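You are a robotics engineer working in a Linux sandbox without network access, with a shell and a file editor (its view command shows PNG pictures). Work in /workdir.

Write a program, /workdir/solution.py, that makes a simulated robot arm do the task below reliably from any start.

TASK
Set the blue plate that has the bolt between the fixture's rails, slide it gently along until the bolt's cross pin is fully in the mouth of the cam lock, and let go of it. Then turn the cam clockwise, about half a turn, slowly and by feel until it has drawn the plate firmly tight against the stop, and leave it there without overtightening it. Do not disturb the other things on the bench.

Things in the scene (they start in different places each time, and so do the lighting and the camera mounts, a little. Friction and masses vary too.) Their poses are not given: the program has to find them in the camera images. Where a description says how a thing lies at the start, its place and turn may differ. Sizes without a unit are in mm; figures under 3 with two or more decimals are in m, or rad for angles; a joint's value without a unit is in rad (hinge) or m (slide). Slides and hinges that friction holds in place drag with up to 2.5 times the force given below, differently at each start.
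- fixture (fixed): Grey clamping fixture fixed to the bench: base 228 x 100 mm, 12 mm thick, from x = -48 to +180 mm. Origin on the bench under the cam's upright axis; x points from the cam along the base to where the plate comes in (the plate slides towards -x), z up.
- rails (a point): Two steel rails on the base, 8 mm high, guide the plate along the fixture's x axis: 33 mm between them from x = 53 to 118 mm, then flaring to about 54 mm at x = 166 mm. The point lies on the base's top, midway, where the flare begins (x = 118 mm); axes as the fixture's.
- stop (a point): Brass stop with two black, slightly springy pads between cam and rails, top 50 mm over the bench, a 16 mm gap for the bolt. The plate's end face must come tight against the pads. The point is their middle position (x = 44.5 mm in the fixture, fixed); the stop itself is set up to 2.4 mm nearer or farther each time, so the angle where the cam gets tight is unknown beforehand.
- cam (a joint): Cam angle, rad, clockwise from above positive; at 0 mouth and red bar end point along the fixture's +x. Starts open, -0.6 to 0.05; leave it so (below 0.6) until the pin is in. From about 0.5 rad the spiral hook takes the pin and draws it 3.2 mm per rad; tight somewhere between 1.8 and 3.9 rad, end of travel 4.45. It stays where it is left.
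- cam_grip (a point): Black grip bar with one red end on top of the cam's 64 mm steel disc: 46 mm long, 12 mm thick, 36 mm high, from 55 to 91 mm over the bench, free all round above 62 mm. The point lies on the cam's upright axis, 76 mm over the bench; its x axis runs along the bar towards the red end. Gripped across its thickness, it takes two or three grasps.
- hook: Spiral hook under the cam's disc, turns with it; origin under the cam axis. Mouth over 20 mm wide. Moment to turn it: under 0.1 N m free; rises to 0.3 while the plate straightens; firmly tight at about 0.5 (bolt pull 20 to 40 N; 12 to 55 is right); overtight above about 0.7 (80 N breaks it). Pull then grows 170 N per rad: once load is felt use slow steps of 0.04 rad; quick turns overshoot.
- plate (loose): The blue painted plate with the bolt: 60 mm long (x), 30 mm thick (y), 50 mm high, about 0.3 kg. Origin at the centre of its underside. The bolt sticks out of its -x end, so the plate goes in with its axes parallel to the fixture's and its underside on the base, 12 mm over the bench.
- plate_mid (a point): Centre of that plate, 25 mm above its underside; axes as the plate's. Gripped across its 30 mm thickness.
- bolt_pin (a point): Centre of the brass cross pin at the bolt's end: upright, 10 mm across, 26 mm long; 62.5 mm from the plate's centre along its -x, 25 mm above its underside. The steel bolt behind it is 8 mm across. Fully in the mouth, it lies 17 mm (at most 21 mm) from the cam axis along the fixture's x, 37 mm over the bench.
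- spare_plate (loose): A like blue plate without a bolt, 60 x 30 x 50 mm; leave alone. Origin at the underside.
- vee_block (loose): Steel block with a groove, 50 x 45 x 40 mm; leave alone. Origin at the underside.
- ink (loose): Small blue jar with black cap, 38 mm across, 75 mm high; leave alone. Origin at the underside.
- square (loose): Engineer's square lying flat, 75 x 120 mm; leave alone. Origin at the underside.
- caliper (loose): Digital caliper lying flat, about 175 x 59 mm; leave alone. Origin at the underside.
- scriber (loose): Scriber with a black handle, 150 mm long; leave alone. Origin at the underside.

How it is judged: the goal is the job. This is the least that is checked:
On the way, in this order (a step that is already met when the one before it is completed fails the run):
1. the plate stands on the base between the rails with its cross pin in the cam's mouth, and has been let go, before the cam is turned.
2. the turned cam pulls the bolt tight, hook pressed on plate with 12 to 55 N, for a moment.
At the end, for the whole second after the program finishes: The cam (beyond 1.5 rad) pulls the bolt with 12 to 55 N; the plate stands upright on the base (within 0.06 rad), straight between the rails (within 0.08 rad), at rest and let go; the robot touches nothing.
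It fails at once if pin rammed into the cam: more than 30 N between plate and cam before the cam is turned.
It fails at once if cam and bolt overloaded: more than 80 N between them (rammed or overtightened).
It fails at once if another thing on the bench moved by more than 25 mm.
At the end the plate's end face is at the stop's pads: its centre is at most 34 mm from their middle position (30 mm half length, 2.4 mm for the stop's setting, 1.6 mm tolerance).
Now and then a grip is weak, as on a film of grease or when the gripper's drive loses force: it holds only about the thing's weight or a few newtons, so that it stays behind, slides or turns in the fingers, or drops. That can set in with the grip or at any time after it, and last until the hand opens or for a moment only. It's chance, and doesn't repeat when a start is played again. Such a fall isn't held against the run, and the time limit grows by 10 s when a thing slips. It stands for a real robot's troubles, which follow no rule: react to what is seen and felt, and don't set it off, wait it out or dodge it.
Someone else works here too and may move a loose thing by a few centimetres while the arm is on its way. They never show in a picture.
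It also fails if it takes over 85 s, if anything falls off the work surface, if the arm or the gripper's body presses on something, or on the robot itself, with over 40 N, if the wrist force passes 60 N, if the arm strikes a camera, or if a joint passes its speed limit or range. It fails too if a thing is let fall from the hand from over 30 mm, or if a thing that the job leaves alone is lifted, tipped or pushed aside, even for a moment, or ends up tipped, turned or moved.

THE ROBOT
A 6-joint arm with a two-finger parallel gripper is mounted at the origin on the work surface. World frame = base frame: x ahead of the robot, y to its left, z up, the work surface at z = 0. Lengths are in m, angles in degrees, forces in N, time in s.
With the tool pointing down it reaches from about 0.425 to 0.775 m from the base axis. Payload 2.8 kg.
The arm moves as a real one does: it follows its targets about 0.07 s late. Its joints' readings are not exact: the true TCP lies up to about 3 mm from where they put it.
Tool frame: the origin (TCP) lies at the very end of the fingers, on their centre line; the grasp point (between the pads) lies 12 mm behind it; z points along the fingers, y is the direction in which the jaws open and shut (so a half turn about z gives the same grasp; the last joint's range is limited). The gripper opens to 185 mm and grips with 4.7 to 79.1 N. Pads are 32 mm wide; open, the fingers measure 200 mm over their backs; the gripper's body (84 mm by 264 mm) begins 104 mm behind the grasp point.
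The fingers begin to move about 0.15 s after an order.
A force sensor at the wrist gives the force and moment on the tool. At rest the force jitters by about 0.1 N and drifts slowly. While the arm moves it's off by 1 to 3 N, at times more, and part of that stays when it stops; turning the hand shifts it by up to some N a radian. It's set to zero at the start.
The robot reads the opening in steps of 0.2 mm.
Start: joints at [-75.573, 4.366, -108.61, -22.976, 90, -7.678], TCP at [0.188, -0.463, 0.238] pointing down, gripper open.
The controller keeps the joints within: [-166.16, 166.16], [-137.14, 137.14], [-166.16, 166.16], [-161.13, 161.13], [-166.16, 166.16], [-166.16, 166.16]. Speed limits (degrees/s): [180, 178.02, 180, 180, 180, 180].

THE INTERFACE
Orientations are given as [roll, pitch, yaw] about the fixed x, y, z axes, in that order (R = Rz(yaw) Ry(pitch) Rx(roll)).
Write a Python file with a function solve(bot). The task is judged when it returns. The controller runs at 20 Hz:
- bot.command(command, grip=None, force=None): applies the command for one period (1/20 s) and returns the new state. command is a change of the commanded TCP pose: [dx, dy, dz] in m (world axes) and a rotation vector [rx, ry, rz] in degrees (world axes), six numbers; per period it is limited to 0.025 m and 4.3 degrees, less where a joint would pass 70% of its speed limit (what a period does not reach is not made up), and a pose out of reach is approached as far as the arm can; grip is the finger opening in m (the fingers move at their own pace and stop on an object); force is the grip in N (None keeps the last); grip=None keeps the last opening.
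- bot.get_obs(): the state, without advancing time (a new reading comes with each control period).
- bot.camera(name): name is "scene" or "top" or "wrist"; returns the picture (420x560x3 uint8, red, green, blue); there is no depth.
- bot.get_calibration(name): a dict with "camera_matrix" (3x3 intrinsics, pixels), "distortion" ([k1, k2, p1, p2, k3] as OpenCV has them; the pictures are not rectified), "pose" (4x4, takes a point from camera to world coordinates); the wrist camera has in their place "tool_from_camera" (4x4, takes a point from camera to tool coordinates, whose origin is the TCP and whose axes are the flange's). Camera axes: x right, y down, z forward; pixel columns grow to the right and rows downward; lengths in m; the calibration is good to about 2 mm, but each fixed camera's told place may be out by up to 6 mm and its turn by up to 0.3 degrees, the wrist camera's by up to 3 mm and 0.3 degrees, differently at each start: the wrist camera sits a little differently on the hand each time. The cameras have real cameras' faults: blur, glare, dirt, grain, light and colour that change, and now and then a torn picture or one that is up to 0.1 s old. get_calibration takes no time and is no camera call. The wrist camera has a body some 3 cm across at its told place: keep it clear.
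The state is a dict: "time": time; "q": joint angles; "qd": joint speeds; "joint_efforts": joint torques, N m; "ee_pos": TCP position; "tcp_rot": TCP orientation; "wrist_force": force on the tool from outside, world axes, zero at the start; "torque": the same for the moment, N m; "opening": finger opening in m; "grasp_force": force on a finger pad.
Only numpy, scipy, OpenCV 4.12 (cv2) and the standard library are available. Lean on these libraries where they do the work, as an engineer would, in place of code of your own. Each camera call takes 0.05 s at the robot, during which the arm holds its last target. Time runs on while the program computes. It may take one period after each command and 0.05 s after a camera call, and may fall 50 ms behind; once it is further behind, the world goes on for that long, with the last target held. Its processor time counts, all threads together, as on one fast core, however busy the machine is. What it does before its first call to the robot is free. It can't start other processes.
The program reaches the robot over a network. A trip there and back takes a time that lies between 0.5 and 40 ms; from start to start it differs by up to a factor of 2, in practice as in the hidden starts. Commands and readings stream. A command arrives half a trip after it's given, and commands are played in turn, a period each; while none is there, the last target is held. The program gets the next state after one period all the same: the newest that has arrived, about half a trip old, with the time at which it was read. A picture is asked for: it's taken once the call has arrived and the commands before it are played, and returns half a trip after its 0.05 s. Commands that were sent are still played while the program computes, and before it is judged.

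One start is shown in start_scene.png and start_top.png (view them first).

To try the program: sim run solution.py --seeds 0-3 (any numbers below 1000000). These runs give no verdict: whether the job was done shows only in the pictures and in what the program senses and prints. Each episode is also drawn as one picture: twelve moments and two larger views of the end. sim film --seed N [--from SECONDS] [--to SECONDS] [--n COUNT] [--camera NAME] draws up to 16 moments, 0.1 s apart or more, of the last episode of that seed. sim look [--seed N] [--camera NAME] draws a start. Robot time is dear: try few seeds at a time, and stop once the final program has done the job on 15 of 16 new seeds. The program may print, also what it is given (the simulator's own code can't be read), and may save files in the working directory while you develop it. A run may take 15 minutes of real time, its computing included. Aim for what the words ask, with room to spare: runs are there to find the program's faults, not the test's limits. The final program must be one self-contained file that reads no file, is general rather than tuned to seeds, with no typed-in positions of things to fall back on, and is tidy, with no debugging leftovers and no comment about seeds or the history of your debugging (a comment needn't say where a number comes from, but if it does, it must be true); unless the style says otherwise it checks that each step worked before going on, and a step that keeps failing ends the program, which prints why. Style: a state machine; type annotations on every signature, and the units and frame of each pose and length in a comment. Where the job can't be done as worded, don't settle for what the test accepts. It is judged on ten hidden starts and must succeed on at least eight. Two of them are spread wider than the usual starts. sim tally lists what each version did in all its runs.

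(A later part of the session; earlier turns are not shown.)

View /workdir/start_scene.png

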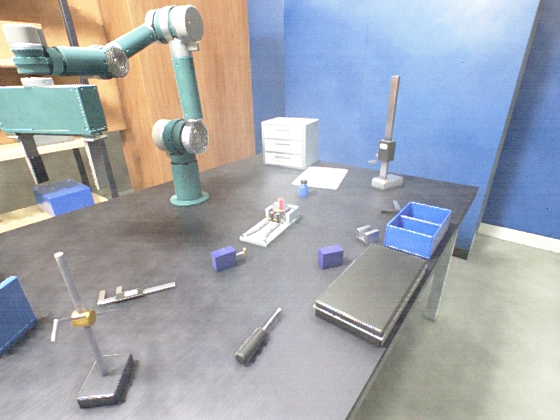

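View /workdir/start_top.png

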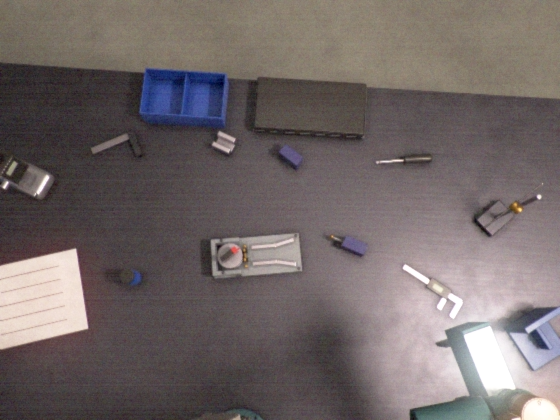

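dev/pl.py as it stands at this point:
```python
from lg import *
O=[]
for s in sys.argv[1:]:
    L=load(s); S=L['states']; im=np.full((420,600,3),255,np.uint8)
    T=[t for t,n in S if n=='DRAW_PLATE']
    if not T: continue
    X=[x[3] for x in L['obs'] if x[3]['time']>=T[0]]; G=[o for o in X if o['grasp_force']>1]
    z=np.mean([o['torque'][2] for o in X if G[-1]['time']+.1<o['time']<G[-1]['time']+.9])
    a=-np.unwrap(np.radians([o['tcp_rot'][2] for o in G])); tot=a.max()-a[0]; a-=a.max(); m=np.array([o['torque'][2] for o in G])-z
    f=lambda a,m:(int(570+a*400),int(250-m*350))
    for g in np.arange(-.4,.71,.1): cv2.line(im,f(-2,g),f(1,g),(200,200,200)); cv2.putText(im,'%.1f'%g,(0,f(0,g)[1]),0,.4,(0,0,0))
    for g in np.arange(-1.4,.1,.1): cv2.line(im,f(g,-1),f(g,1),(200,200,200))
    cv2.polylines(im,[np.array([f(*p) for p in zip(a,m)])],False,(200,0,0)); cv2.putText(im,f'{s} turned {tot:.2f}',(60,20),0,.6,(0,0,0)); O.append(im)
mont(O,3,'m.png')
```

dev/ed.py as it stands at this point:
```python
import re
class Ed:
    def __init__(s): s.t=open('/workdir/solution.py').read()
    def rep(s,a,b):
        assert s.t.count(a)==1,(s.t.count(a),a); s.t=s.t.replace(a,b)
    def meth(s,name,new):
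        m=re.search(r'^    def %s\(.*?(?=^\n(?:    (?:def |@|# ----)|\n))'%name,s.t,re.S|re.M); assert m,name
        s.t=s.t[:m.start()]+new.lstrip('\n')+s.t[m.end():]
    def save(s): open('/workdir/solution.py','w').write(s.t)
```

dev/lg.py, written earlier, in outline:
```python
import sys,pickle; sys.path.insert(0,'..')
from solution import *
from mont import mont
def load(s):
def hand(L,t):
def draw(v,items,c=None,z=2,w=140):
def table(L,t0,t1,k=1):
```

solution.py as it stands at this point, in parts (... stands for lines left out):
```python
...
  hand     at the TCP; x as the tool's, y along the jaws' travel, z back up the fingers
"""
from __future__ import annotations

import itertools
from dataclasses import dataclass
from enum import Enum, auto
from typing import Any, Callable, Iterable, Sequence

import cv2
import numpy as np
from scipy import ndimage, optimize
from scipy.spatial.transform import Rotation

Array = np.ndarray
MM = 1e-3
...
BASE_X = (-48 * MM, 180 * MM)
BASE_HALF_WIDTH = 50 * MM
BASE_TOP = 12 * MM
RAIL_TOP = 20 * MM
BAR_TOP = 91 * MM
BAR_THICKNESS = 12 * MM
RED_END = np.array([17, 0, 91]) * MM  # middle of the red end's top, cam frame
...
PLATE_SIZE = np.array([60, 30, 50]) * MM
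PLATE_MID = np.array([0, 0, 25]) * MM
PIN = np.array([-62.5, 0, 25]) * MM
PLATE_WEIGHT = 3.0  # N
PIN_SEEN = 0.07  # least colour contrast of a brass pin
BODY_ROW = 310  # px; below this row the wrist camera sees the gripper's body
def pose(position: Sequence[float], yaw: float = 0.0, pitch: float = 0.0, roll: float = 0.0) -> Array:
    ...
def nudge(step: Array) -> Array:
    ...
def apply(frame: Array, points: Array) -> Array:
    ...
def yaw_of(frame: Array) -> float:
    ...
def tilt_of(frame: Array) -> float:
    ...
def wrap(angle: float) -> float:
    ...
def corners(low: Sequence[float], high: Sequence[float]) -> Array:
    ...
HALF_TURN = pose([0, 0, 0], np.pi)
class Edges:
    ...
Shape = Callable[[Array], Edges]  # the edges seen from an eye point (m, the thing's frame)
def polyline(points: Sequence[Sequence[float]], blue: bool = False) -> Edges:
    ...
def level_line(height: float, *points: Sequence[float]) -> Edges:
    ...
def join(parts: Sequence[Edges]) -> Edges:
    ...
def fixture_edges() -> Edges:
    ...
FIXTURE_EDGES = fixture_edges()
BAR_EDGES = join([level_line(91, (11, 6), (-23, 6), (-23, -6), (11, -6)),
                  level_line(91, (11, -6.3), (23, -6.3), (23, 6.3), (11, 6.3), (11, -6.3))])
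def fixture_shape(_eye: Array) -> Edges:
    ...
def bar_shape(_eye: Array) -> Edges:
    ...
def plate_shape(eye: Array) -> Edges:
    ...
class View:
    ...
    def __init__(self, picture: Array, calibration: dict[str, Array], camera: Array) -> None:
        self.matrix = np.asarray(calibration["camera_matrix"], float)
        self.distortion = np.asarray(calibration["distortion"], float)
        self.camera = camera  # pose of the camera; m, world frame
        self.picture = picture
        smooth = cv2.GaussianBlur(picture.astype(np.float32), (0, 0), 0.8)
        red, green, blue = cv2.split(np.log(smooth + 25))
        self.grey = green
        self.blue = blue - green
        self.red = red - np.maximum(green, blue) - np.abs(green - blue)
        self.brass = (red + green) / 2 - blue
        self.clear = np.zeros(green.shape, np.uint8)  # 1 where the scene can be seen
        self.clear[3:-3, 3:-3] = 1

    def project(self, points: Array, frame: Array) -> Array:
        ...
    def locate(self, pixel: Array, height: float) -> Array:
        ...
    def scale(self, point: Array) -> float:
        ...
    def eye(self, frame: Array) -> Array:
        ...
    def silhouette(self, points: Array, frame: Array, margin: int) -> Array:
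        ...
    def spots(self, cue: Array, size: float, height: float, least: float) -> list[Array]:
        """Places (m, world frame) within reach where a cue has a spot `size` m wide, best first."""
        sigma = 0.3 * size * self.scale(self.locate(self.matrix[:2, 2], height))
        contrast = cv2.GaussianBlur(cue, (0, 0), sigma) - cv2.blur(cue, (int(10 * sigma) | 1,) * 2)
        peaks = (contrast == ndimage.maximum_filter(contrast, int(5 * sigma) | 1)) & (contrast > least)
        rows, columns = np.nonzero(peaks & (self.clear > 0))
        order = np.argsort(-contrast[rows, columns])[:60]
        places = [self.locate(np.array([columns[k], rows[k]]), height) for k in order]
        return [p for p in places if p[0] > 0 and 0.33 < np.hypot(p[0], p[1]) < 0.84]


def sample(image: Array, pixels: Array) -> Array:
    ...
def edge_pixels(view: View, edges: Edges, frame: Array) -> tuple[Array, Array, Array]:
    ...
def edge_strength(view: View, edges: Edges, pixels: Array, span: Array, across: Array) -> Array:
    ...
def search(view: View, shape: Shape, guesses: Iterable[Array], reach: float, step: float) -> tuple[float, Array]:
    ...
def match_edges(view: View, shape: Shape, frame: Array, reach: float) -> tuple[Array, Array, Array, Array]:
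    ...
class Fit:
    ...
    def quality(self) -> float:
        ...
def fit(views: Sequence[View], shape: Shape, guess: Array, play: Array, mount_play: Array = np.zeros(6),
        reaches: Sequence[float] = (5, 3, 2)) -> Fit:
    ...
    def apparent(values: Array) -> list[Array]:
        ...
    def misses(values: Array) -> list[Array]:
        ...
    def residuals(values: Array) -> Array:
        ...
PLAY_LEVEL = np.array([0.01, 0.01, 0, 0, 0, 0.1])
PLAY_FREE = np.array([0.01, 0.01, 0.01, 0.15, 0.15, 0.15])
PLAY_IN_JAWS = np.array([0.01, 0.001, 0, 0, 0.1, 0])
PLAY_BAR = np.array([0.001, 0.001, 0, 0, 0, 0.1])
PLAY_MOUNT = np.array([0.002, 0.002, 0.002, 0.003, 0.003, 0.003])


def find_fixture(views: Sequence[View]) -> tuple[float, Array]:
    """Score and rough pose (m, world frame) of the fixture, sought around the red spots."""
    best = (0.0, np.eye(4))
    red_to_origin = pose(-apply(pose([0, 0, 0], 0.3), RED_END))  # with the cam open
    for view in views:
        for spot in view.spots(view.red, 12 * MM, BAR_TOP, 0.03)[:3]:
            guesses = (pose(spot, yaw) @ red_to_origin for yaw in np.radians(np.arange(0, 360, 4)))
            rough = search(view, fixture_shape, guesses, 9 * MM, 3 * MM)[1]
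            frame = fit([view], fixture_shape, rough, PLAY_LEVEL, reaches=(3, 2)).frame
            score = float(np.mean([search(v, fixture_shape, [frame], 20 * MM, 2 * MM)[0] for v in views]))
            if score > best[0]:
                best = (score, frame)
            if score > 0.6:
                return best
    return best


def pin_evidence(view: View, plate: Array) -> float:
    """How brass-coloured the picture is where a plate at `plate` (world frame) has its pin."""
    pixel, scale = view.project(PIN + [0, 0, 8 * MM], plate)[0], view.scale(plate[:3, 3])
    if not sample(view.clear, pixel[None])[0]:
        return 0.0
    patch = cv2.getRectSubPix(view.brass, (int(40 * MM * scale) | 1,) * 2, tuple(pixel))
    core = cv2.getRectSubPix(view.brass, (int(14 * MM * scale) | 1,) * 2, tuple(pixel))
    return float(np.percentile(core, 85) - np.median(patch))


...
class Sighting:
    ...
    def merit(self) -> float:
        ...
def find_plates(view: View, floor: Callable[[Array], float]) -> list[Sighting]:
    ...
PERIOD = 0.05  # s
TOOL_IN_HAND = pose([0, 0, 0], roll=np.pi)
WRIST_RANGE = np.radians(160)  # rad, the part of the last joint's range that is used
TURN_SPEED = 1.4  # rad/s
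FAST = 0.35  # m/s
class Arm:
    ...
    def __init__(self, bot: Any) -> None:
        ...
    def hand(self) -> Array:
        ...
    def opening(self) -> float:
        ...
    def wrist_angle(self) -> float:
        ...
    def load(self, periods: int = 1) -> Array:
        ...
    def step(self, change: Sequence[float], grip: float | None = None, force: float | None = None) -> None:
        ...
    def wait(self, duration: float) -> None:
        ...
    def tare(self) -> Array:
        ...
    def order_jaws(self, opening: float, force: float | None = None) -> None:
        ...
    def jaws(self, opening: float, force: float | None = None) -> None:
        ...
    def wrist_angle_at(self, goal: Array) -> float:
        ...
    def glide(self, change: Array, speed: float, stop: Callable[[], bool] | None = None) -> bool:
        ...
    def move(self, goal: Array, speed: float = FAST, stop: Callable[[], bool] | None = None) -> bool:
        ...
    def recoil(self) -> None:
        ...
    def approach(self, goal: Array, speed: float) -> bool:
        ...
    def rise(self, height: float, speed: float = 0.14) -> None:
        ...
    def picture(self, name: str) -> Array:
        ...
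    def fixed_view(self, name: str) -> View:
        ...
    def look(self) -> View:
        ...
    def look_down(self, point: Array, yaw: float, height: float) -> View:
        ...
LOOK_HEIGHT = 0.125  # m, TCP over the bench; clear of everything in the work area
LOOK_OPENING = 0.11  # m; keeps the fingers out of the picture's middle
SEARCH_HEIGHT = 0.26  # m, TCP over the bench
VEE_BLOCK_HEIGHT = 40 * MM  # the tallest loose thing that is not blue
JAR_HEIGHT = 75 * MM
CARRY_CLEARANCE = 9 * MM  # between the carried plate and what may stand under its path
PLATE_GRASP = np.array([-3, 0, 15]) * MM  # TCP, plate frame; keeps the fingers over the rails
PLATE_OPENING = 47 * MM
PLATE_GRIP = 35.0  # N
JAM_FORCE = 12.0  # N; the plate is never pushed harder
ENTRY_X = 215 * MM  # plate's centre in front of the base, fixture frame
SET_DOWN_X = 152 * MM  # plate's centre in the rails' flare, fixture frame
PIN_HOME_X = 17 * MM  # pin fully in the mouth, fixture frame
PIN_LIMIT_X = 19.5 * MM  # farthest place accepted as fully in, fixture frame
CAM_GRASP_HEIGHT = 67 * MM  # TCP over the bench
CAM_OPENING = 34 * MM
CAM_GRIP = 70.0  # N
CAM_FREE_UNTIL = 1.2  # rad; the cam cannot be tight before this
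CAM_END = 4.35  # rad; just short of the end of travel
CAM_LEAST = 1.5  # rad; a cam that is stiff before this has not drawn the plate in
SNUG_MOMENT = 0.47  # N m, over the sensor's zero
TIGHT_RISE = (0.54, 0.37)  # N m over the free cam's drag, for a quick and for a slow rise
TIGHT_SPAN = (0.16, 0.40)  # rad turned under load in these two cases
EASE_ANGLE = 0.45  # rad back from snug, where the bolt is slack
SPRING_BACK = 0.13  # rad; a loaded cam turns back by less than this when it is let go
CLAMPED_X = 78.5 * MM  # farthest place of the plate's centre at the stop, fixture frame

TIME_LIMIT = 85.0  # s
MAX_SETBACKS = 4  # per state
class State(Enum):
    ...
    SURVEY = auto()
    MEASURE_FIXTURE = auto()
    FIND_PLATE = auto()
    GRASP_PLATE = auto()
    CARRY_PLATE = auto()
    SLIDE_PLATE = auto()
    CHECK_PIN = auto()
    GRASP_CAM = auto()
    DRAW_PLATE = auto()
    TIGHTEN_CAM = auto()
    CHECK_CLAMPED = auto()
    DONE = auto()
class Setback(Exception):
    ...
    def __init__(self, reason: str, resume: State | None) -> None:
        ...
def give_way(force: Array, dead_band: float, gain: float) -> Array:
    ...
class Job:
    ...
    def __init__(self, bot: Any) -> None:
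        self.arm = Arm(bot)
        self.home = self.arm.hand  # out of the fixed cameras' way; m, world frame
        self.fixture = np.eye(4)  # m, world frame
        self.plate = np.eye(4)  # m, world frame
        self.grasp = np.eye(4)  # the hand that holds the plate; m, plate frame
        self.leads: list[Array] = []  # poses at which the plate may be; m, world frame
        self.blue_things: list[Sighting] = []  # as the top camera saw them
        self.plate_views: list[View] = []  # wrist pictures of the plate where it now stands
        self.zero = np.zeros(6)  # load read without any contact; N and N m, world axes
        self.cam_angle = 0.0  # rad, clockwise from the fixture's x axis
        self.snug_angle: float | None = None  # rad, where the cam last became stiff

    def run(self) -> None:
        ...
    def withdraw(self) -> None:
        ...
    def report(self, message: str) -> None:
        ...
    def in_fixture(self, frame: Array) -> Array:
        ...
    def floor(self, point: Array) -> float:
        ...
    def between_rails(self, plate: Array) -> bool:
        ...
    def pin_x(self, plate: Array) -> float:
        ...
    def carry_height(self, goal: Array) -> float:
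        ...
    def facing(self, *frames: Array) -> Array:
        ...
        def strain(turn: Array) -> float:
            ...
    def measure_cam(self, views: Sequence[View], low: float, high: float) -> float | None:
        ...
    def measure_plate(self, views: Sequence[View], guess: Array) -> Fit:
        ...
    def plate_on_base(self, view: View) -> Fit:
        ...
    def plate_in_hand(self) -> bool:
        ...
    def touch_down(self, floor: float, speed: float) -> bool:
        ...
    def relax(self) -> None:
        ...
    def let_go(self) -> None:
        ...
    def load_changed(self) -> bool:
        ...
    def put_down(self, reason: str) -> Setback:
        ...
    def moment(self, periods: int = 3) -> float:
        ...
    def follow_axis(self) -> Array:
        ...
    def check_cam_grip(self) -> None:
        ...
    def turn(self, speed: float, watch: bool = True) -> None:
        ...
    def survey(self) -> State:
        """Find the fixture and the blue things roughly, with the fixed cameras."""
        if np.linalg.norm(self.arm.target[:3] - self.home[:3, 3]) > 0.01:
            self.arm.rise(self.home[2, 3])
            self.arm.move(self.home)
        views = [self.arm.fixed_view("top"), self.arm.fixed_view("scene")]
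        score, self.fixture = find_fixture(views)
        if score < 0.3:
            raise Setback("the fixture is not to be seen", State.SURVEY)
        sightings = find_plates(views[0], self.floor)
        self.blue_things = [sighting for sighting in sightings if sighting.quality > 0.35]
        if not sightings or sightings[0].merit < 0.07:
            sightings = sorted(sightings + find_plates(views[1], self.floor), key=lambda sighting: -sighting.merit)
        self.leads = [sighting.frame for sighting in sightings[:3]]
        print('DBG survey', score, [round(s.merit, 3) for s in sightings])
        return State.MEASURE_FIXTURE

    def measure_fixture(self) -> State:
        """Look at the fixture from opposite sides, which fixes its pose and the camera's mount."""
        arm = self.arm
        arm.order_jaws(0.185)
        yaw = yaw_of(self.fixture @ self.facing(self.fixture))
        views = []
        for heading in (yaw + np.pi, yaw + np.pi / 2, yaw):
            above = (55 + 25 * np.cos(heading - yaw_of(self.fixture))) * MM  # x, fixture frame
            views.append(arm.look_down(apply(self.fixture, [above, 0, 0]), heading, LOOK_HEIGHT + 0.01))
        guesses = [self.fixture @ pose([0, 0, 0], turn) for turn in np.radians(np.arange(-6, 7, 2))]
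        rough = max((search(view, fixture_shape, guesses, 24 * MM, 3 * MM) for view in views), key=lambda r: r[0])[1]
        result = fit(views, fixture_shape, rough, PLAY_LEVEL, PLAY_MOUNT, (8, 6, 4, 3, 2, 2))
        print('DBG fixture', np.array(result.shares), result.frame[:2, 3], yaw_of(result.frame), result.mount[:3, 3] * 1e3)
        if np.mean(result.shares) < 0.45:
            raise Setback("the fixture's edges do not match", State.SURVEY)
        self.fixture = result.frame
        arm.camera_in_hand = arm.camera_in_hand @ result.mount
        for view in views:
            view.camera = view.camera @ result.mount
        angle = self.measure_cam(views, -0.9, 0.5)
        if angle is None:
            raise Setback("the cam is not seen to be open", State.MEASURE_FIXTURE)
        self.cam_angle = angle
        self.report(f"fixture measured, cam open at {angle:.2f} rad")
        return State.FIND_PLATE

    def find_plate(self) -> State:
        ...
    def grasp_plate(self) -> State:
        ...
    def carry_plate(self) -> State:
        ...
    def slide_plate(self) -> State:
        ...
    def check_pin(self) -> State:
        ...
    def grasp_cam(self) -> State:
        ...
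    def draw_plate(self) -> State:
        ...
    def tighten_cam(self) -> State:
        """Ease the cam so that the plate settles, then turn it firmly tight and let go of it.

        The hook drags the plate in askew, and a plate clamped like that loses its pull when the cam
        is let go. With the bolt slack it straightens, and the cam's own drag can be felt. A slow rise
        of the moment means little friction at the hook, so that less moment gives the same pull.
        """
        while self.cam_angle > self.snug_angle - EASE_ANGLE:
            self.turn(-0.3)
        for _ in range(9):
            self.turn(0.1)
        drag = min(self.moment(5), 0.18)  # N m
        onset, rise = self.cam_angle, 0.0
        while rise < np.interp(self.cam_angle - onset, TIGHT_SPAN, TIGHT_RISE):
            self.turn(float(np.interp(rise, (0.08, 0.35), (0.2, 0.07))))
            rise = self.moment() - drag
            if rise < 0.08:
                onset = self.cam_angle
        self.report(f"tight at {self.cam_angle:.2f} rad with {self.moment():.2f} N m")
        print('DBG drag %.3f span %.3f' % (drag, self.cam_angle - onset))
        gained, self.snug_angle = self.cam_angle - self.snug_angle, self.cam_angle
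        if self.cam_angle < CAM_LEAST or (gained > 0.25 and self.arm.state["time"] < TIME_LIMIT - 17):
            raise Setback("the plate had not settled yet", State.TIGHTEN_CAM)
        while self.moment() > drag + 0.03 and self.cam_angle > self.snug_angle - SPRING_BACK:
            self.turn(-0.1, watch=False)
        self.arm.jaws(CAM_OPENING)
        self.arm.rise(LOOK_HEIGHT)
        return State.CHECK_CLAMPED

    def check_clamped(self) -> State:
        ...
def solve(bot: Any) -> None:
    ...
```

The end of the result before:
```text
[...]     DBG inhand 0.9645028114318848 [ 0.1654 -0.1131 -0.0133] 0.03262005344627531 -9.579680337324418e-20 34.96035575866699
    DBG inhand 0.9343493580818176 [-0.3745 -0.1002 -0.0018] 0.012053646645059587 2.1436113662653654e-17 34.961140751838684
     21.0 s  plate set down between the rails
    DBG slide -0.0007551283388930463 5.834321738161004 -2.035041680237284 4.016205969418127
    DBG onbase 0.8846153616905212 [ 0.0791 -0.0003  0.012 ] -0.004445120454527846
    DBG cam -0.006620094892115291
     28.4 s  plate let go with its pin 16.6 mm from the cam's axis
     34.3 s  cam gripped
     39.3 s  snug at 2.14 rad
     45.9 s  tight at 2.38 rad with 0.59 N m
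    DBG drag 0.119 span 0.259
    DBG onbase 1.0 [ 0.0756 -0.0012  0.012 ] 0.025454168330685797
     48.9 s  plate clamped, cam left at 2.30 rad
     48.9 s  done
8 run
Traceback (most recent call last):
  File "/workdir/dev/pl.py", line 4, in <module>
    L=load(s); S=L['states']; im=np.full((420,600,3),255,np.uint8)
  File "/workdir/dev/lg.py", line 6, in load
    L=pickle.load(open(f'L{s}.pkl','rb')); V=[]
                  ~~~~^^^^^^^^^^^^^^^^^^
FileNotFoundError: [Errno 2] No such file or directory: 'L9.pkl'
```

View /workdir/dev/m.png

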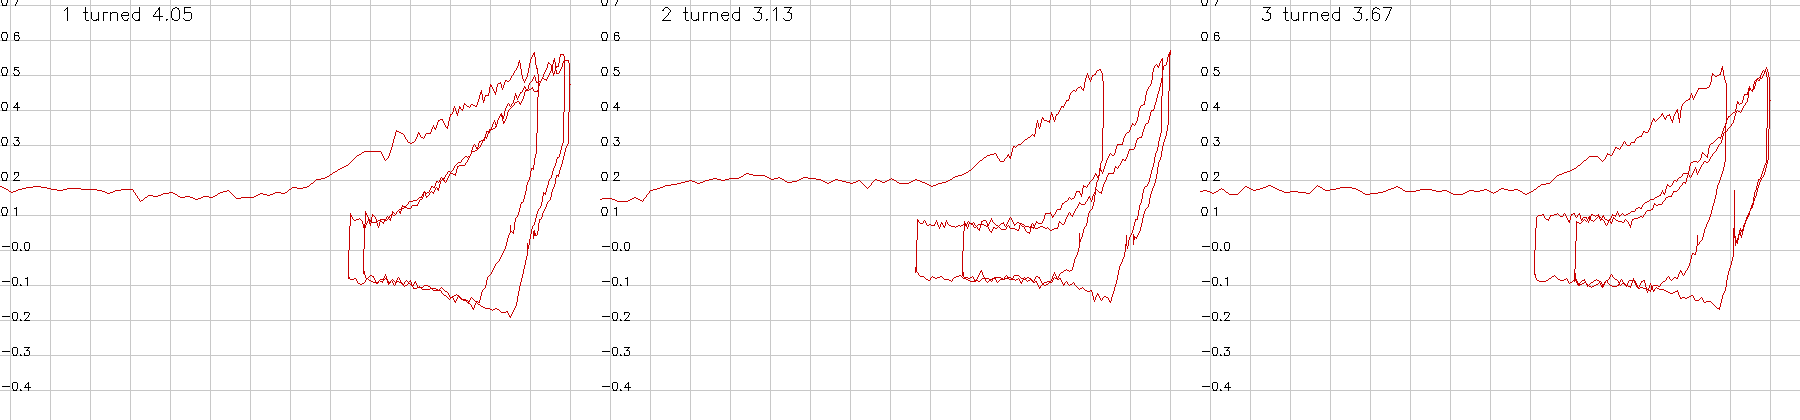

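```bash
cd /workdir/dev; ls *.pkl; python3 pl.py 5 6 7 8 10 11 12; cd ..; sim look --seed 9 --camera top; sim look --seed 9 --camera scene; python3 - <<'E'
import glob,cv2,os,numpy as np
f=sorted(glob.glob('pics/look_*'),key=os.path.getmtime)[-2:]
cv2.imwrite('dev/z.png',cv2.resize(np.hstack([cv2.imread(x) for x in f]),None,fx=1.6,fy=1.6))
E
```

View /workdir/dev/m.png

View /workdir/dev/z.png

```text
L0.pkl
L1.pkl
L10.pkl
L11.pkl
L12.pkl
L2.pkl
L3.pkl
L4.pkl
L5.pkl
L6.pkl
L7.pkl
L8.pkl
start_849ff400.pkl
start_b74aed00.pkl
sv0.pkl
sv1.pkl
sv2.pkl
sv3.pkl
picture: /workdir/pics/look_8.png
picture: /workdir/pics/look_9.png
```

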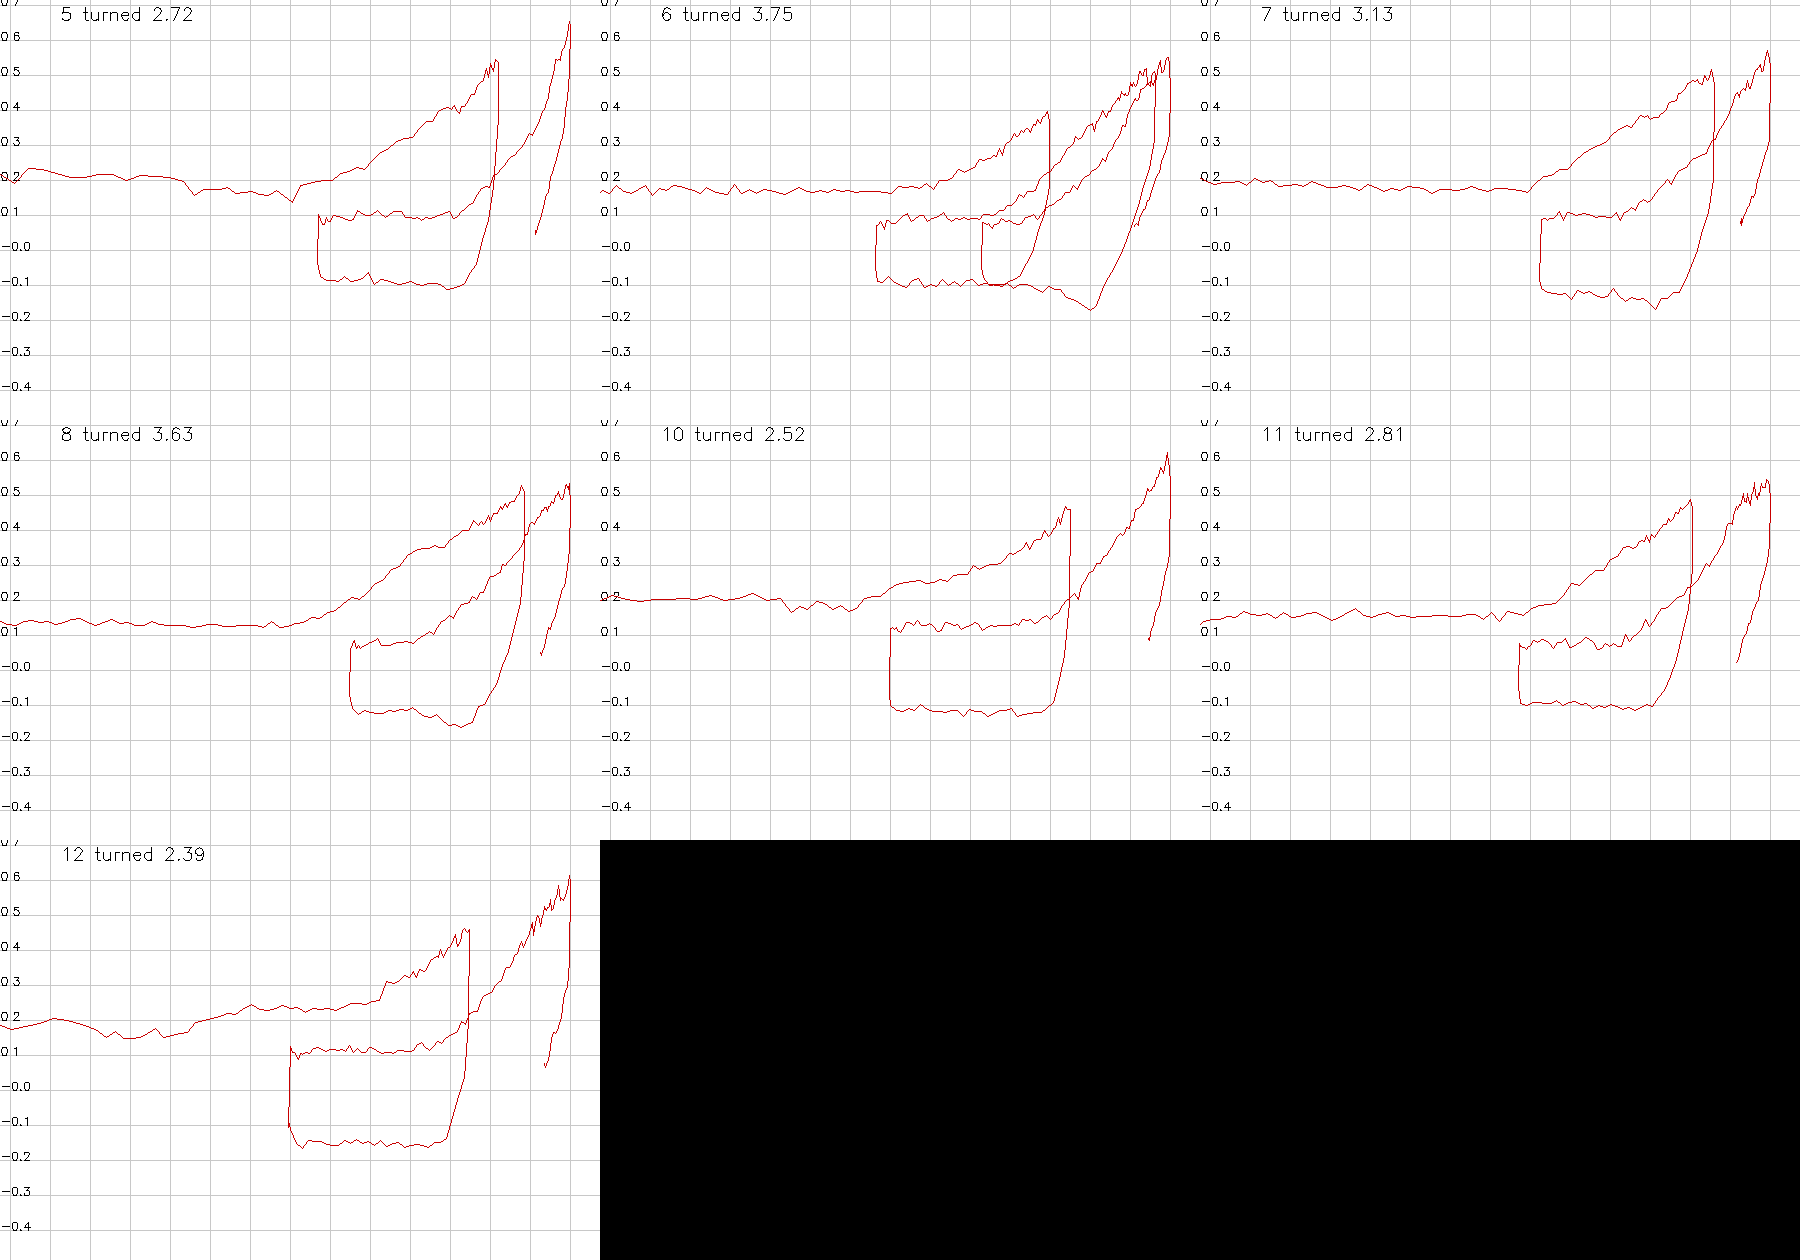

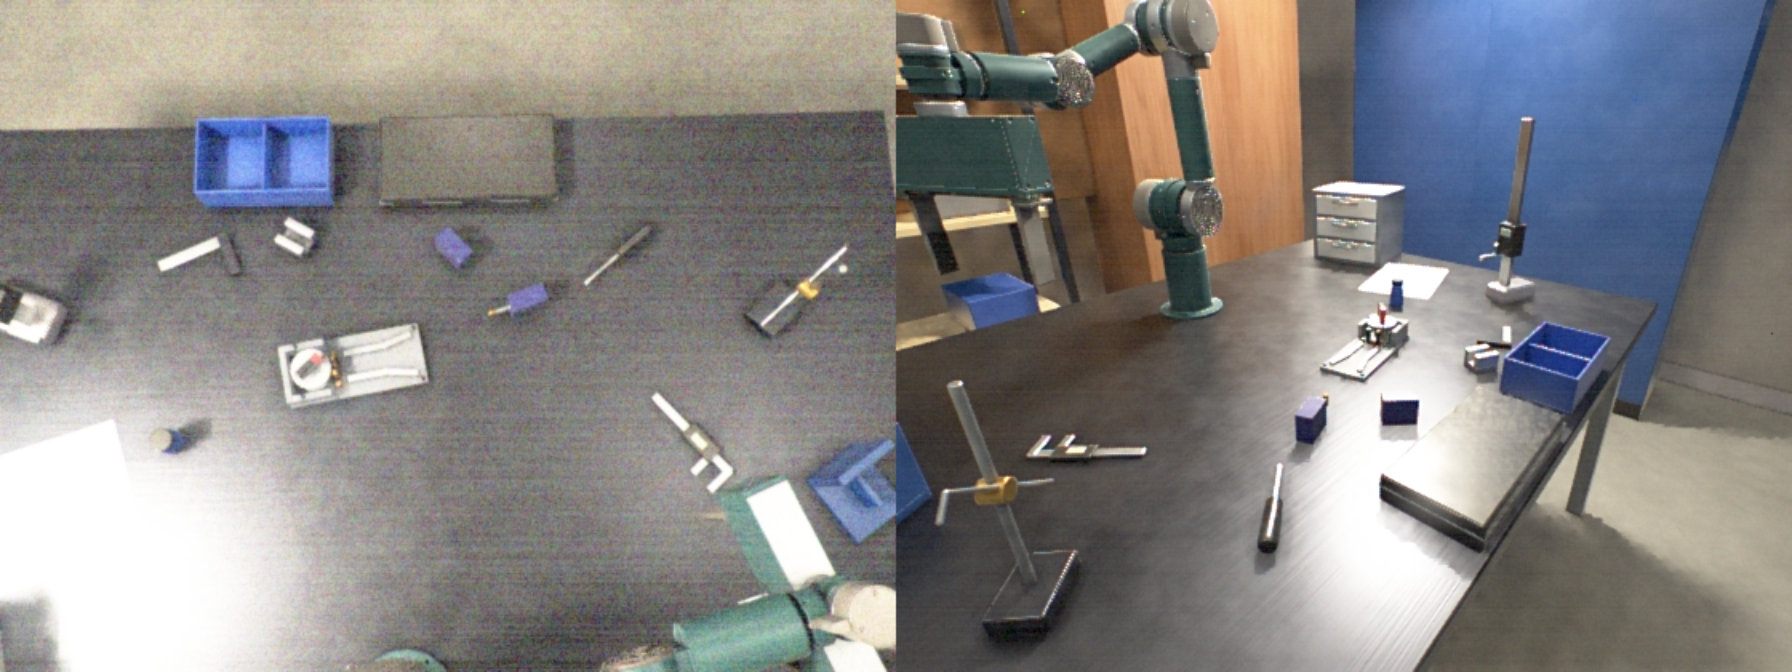

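```bash
cd /workdir/dev; python3 - <<'E'
from ed import *
e=Ed()
e.rep("self.red = red - np.maximum(green, blue) - np.abs(green - blue)","self.red = np.maximum(red - np.maximum(green, blue) - 0.5 * np.abs(green - blue), 0)")
e.rep("[rows, columns])[:60]","[rows, columns])[:200]")
a=e.t.index("def find_fixture("); b=e.t.index("def pin_evidence")
e.t=e.t[:a]+'''def fixture_guesses(view: View) -> Iterator[Array]:
    """Rough poses (m, world frame) of the fixture: around red spots, then around clusters of edges."""
    red_end = apply(pose([0, 0, 0], 0.3), RED_END)  # m, fixture frame, with the cam open
    for spot in view.spots(view.red, 12 * MM, BAR_TOP, 0.02)[:2]:
        guesses = (pose(spot, yaw) @ pose(-red_end) for yaw in np.radians(np.arange(0, 360, 4)))
        yield search(view, fixture_shape, guesses, 9 * MM, 3 * MM)[1]
    contrast = np.tanh(cv2.morphologyEx(view.grey, cv2.MORPH_GRADIENT, np.ones((3, 3))) / 0.4)
    for spot in view.spots(contrast, 0.1, RAIL_TOP, 0.02)[:2]:
        guesses = (pose(spot, yaw) @ pose([-35 * MM, 0, -RAIL_TOP]) for yaw in np.radians(np.arange(0, 360, 6)))
        yield search(view, fixture_shape, guesses, 35 * MM, 5 * MM)[1]


def find_fixture(views: Sequence[View], rejected: Sequence[Array]) -> tuple[float, Array]:
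    """Score and rough pose (m, world frame) of the fixture, other than the `rejected` poses."""
    best = (0.0, np.eye(4))
    for view in views:
        for guess in fixture_guesses(view):
            frame = fit([view], fixture_shape, guess, PLAY_LEVEL, reaches=(3, 2)).frame
            score = float(np.mean([search(v, fixture_shape, [frame], 20 * MM, 2 * MM)[0] for v in views]))
            score -= 0.2 * sum(np.linalg.norm(frame[:3, 3] - other[:3, 3]) < 0.03 and frame[:3, 0] @ other[:3, 0] > 0.95
                               for other in rejected)
            if score > best[0]:
                best = (score, frame)
            if score > 0.68:
                return best
    return best


'''+e.t[b:]
e.rep("Iterable, Sequence","Iterable, Iterator, Sequence")
e.rep('''        score, self.fixture = find_fixture(views)
        if score < 0.3:
            raise Setback("the fixture is not to be seen", State.SURVEY)
''','''        if not self.fixture_measured:
            score, self.fixture = find_fixture(views, self.rejected)
            print('DBG score', score)
            if score < 0.2:
                raise Setback("the fixture is not to be seen", State.SURVEY)
''')
e.rep("print('DBG survey', score, ","print('DBG survey', ")
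e.rep("        return State.MEASURE_FIXTURE\n","        return State.FIND_PLATE if self.fixture_measured else State.MEASURE_FIXTURE\n")
e.rep('''        self.plate = np.eye(4)''','''        self.fixture_measured = False
        self.rejected: list[Array] = []  # poses at which the fixture was sought in vain; m, world frame
        self.plate = np.eye(4)''')
e.rep('''            raise Setback("the fixture's edges''','''            self.rejected.append(self.fixture)
            raise Setback("the fixture's edges''')
e.rep("        self.fixture = result.frame\n","        self.fixture, self.fixture_measured = result.frame, True\n")
e.rep('''        for _ in range(9):
            self.turn(0.1)
        drag = min(self.moment(5), 0.18)  # N m
''','''        backward = self.moment(5)  # N m
        for _ in range(9):
            self.turn(0.1)
        drag = min(self.moment(5), backward + 2 * MOST_DRAG)  # N m, the sensor's drift included
''')
e.rep("TIGHT_RISE = (0.54, 0.37)","MOST_DRAG = 0.16  # N m; of the cam with the bolt slack\nTIGHT_RISE = (0.52, 0.38)")
e.save()
E
mkdir -p tops; for s in 9 $(seq 100 139); do f=$(sim look --seed $s --camera top | awk '{print $2}'); mv $f tops/$s.png; done
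cat > t4.py <<'E'
from lg import *
import glob,time
cv2.setNumThreads(1)
for s in (0,1,2,3,4,5,6,7,8,10,11,12):
    L=load(s); V=L['V'][:2]; r=[]
    for v in V:
        for g in fixture_guesses(v):
            f=fit([v],fixture_shape,g,PLAY_LEVEL,reaches=(3,2)).frame; l=np.linalg.inv(L['fixture'])@f
            r.append('%.2f%s'%(np.mean([search(w,fixture_shape,[f],.02,.002)[0] for w in V]),'*' if np.linalg.norm(l[:2,3])<.025 and abs(yaw_of(l))<.11 else ' '))
    print(s,*r)
c=dict(L['views'][0][3]); O=[]
for p in sorted(glob.glob('tops/*')):
    v=View(cv2.imread(p)[...,::-1].copy(),c,c['pose']); t=time.process_time(); sc,f=find_fixture([v],[]); P=find_plates(v,lambda p:0.)
    print(p,'%.2f'%sc,f[:2,3],'%.0f'%np.degrees(yaw_of(f)),P[0].frame[:2,3],'%.0f'%np.degrees(yaw_of(P[0].frame)),[(round(x.quality,2),round(x.pin,2)) for x in P[:2]],'%.1f'%(time.process_time()-t))
    im=draw(v,[(fixture_shape,f)],z=1); cv2.line(im,*[tuple(map(int,x)) for x in v.project(np.array([PLATE_MID,PIN]),P[0].frame)],(255,255,0)); O.append(im[110:320,140:400])
mont(O,7,'m.png')
E
OMP_NUM_THREADS=1 python3 t4.py
```

View /workdir/dev/m.png

```text
0 0.73* 0.73* 0.27  0.62* 0.18  0.57  0.30 
1 0.78* 0.45  0.78* 0.23  0.79* 0.43  0.79* 0.21 
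2 0.75* 0.33  0.74* 0.44  0.71* 0.22  0.69* 0.31 
3 0.76* 0.40  0.76* 0.24  0.49  0.42  0.66* 0.30 
4 0.75* 0.32  0.75* 0.22  0.75* 0.45  0.69* 0.27 
5 0.80* 0.71* 0.80* 0.33  0.69* 0.21  0.80* 0.34 
6 0.78* 0.15  0.34  0.73* 0.76* 0.33  0.72* 0.24 
7 0.76* 0.35  0.76* 0.23  0.75* 0.18  0.29  0.70*
8 0.76* 0.22  0.75* 0.30  0.74* 0.34  0.26  0.75*
10 0.81* 0.11  0.81* 0.25  0.81* 0.35  0.80* 0.24 
11 0.59* 0.26  0.51  0.58* 0.28  0.56* 0.32 
12 0.72* 0.20  0.71* 0.21  0.64* 0.18  0.24  0.67*
tops/100.png 0.82 [0.688 0.17 ] -104 [ 0.62 -0.27] -101 [(0.8, 0.27), (0.72, 0.08)] 0.8
tops/101.png 0.78 [0.666 0.024] -87 [ 0.474 -0.34 ] -141 [(0.9, 0.24), (0.88, 0.0)] 1.1
tops/102.png 0.86 [0.608 0.108] -95 [ 0.415 -0.275] -90 [(0.85, 0.23), (0.87, 0.01)] 0.8
tops/103.png 0.71 [0.436 0.189] -77 [ 0.568 -0.251] -75 [(0.68, 0.26), (0.57, 0.04)] 0.8
tops/104.png 0.79 [0.619 0.142] -103 [ 0.463 -0.263] -82 [(0.79, 0.29), (0.88, 0.0)] 0.8
tops/105.png 0.67 [0.618 0.157] -90 [ 0.483 -0.318] -119 [(0.77, 0.21), (0.47, 0.16)] 1.7
tops/106.png 0.83 [0.564 0.082] -89 [ 0.591 -0.209] -115 [(0.8, 0.23), (0.8, 0.01)] 1.1
tops/107.png 0.87 [0.617 0.136] -81 [ 0.489 -0.286] -125 [(0.78, 0.24), (0.63, 0.04)] 1.2
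tops/108.png 0.71 [0.675 0.029] -96 [ 0.528 -0.34 ] -100 [(0.7, 0.27), (0.83, 0.01)] 0.9
tops/109.png 0.75 [0.451 0.202] -97 [ 0.659 -0.146] -90 [(0.89, 0.17), (0.87, 0.09)] 0.9
tops/110.png 0.84 [0.503 0.109] -89 [ 0.476 -0.183] -71 [(0.89, 0.25), (0.37, 0.2)] 1.1
tops/111.png 0.79 [0.438 0.169] -83 [ 0.512 -0.204] -103 [(0.75, 0.28), (0.44, 0.18)] 1.0
tops/112.png 0.90 [0.523 0.125] -107 [ 0.534 -0.241] -68 [(0.76, 0.26), (0.81, 0.03)] 0.8
tops/113.png 0.79 [0.457 0.076] -86 [ 0.53  -0.228] -118 [(0.7, 0.26), (0.66, 0.06)] 0.8
tops/114.png 0.87 [0.566 0.151] -83 [ 0.397 -0.291] -113 [(0.88, 0.25), (0.92, 0.01)] 0.8
tops/115.png 0.80 [0.553 0.131] -77 [ 0.48  -0.356] -129 [(0.69, 0.25), (0.59, 0.13)] 0.8
tops/116.png 0.67 [0.581 0.181] -72 [ 0.623 -0.286] -68 [(0.53, 0.14), (0.7, 0.01)] 1.8
tops/117.png 0.91 [0.533 0.132] -94 [ 0.631 -0.223] -69 [(0.81, 0.29), (0.6, 0.06)] 0.8
tops/118.png 0.66 [0.627 0.242] -98 [ 0.46  -0.357] -110 [(0.66, 0.21), (0.71, 0.01)] 1.9
tops/119.png 0.80 [0.516 0.214] -102 [ 0.49 -0.32] -86 [(0.71, 0.22), (0.55, 0.04)] 0.8
tops/120.png 0.83 [0.692 0.102] -84 [ 0.408 -0.324] -105 [(0.58, 0.16), (0.65, 0.06)] 0.8
tops/121.png 0.87 [0.442 0.233] -86 [ 0.607 -0.303] -87 [(0.78, 0.26), (0.51, 0.14)] 0.8
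tops/122.png 0.73 [0.646 0.164] -98 [ 0.558 -0.286] -126 [(0.87, 0.27), (0.87, -0.0)] 0.8
tops/123.png 0.88 [0.461 0.102] -100 [ 0.444 -0.299] -135 [(0.74, 0.22), (0.54, 0.2)] 0.8
tops/124.png 0.81 [0.58  0.097] -80 [ 0.537 -0.358] -115 [(0.79, 0.21), (0.39, 0.07)] 0.8
tops/125.png 0.78 [0.491 0.187] -99 [ 0.516 -0.328] -76 [(0.65, 0.19), (0.76, 0.0)] 0.7
tops/126.png 0.86 [0.488 0.174] -72 [ 0.645 -0.243] -83 [(0.82, 0.16), (0.9, 0.0)] 0.8
tops/127.png 0.87 [0.553 0.128] -76 [ 0.531 -0.235] -102 [(0.82, 0.18), (0.47, 0.09)] 0.8
tops/128.png 0.78 [0.639 0.161] -93 [ 0.638 -0.188] -65 [(0.59, 0.25), (0.54, 0.07)] 0.9
tops/129.png 0.71 [0.578 0.112] -75 [ 0.491 -0.29 ] -88 [(0.7, 0.16), (0.56, 0.04)] 0.8
tops/130.png 0.83 [0.556 0.038] -94 [ 0.568 -0.275] -118 [(0.77, 0.28), (0.63, 0.13)] 0.8
tops/131.png 0.79 [0.597 0.005] -102 [ 0.516 -0.303] -127 [(0.83, 0.27), (0.61, 0.14)] 0.8
tops/132.png 0.83 [0.385 0.152] -74 [ 0.631 -0.097] -41 [(0.86, 0.27), (0.48, 0.23)] 0.8
tops/133.png 0.78 [0.642 0.01 ] -86 [ 0.535 -0.171] -59 [(0.8, 0.31), (0.38, 0.21)] 0.8
tops/134.png 0.81 [0.591 0.122] -79 [ 0.427 -0.333] -101 [(0.85, 0.2), (0.65, 0.14)] 1.0
tops/135.png 0.81 [0.462 0.019] -72 [ 0.564 -0.282] -80 [(0.67, 0.26), (0.49, 0.04)] 0.9
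tops/136.png 0.85 [ 0.58  -0.002] -93 [ 0.474 -0.307] -85 [(0.75, 0.28), (0.71, 0.0)] 0.9
tops/137.png 0.83 [ 0.622 -0.011] -84 [ 0.48  -0.256] -78 [(0.78, 0.28), (0.84, 0.01)] 1.3
tops/138.png 0.82 [0.64  0.151] -73 [ 0.544 -0.237] -106 [(0.77, 0.28), (0.62, 0.11)] 1.3
tops/139.png 0.85 [0.556 0.088] -106 [ 0.507 -0.165] -51 [(0.87, 0.26), (0.61, 0.11)] 1.1
tops/9.png 0.73 [0.502 0.135] -79 [ 0.622 -0.208] -65 [(0.75, 0.25), (0.82, 0.03)] 1.3
```

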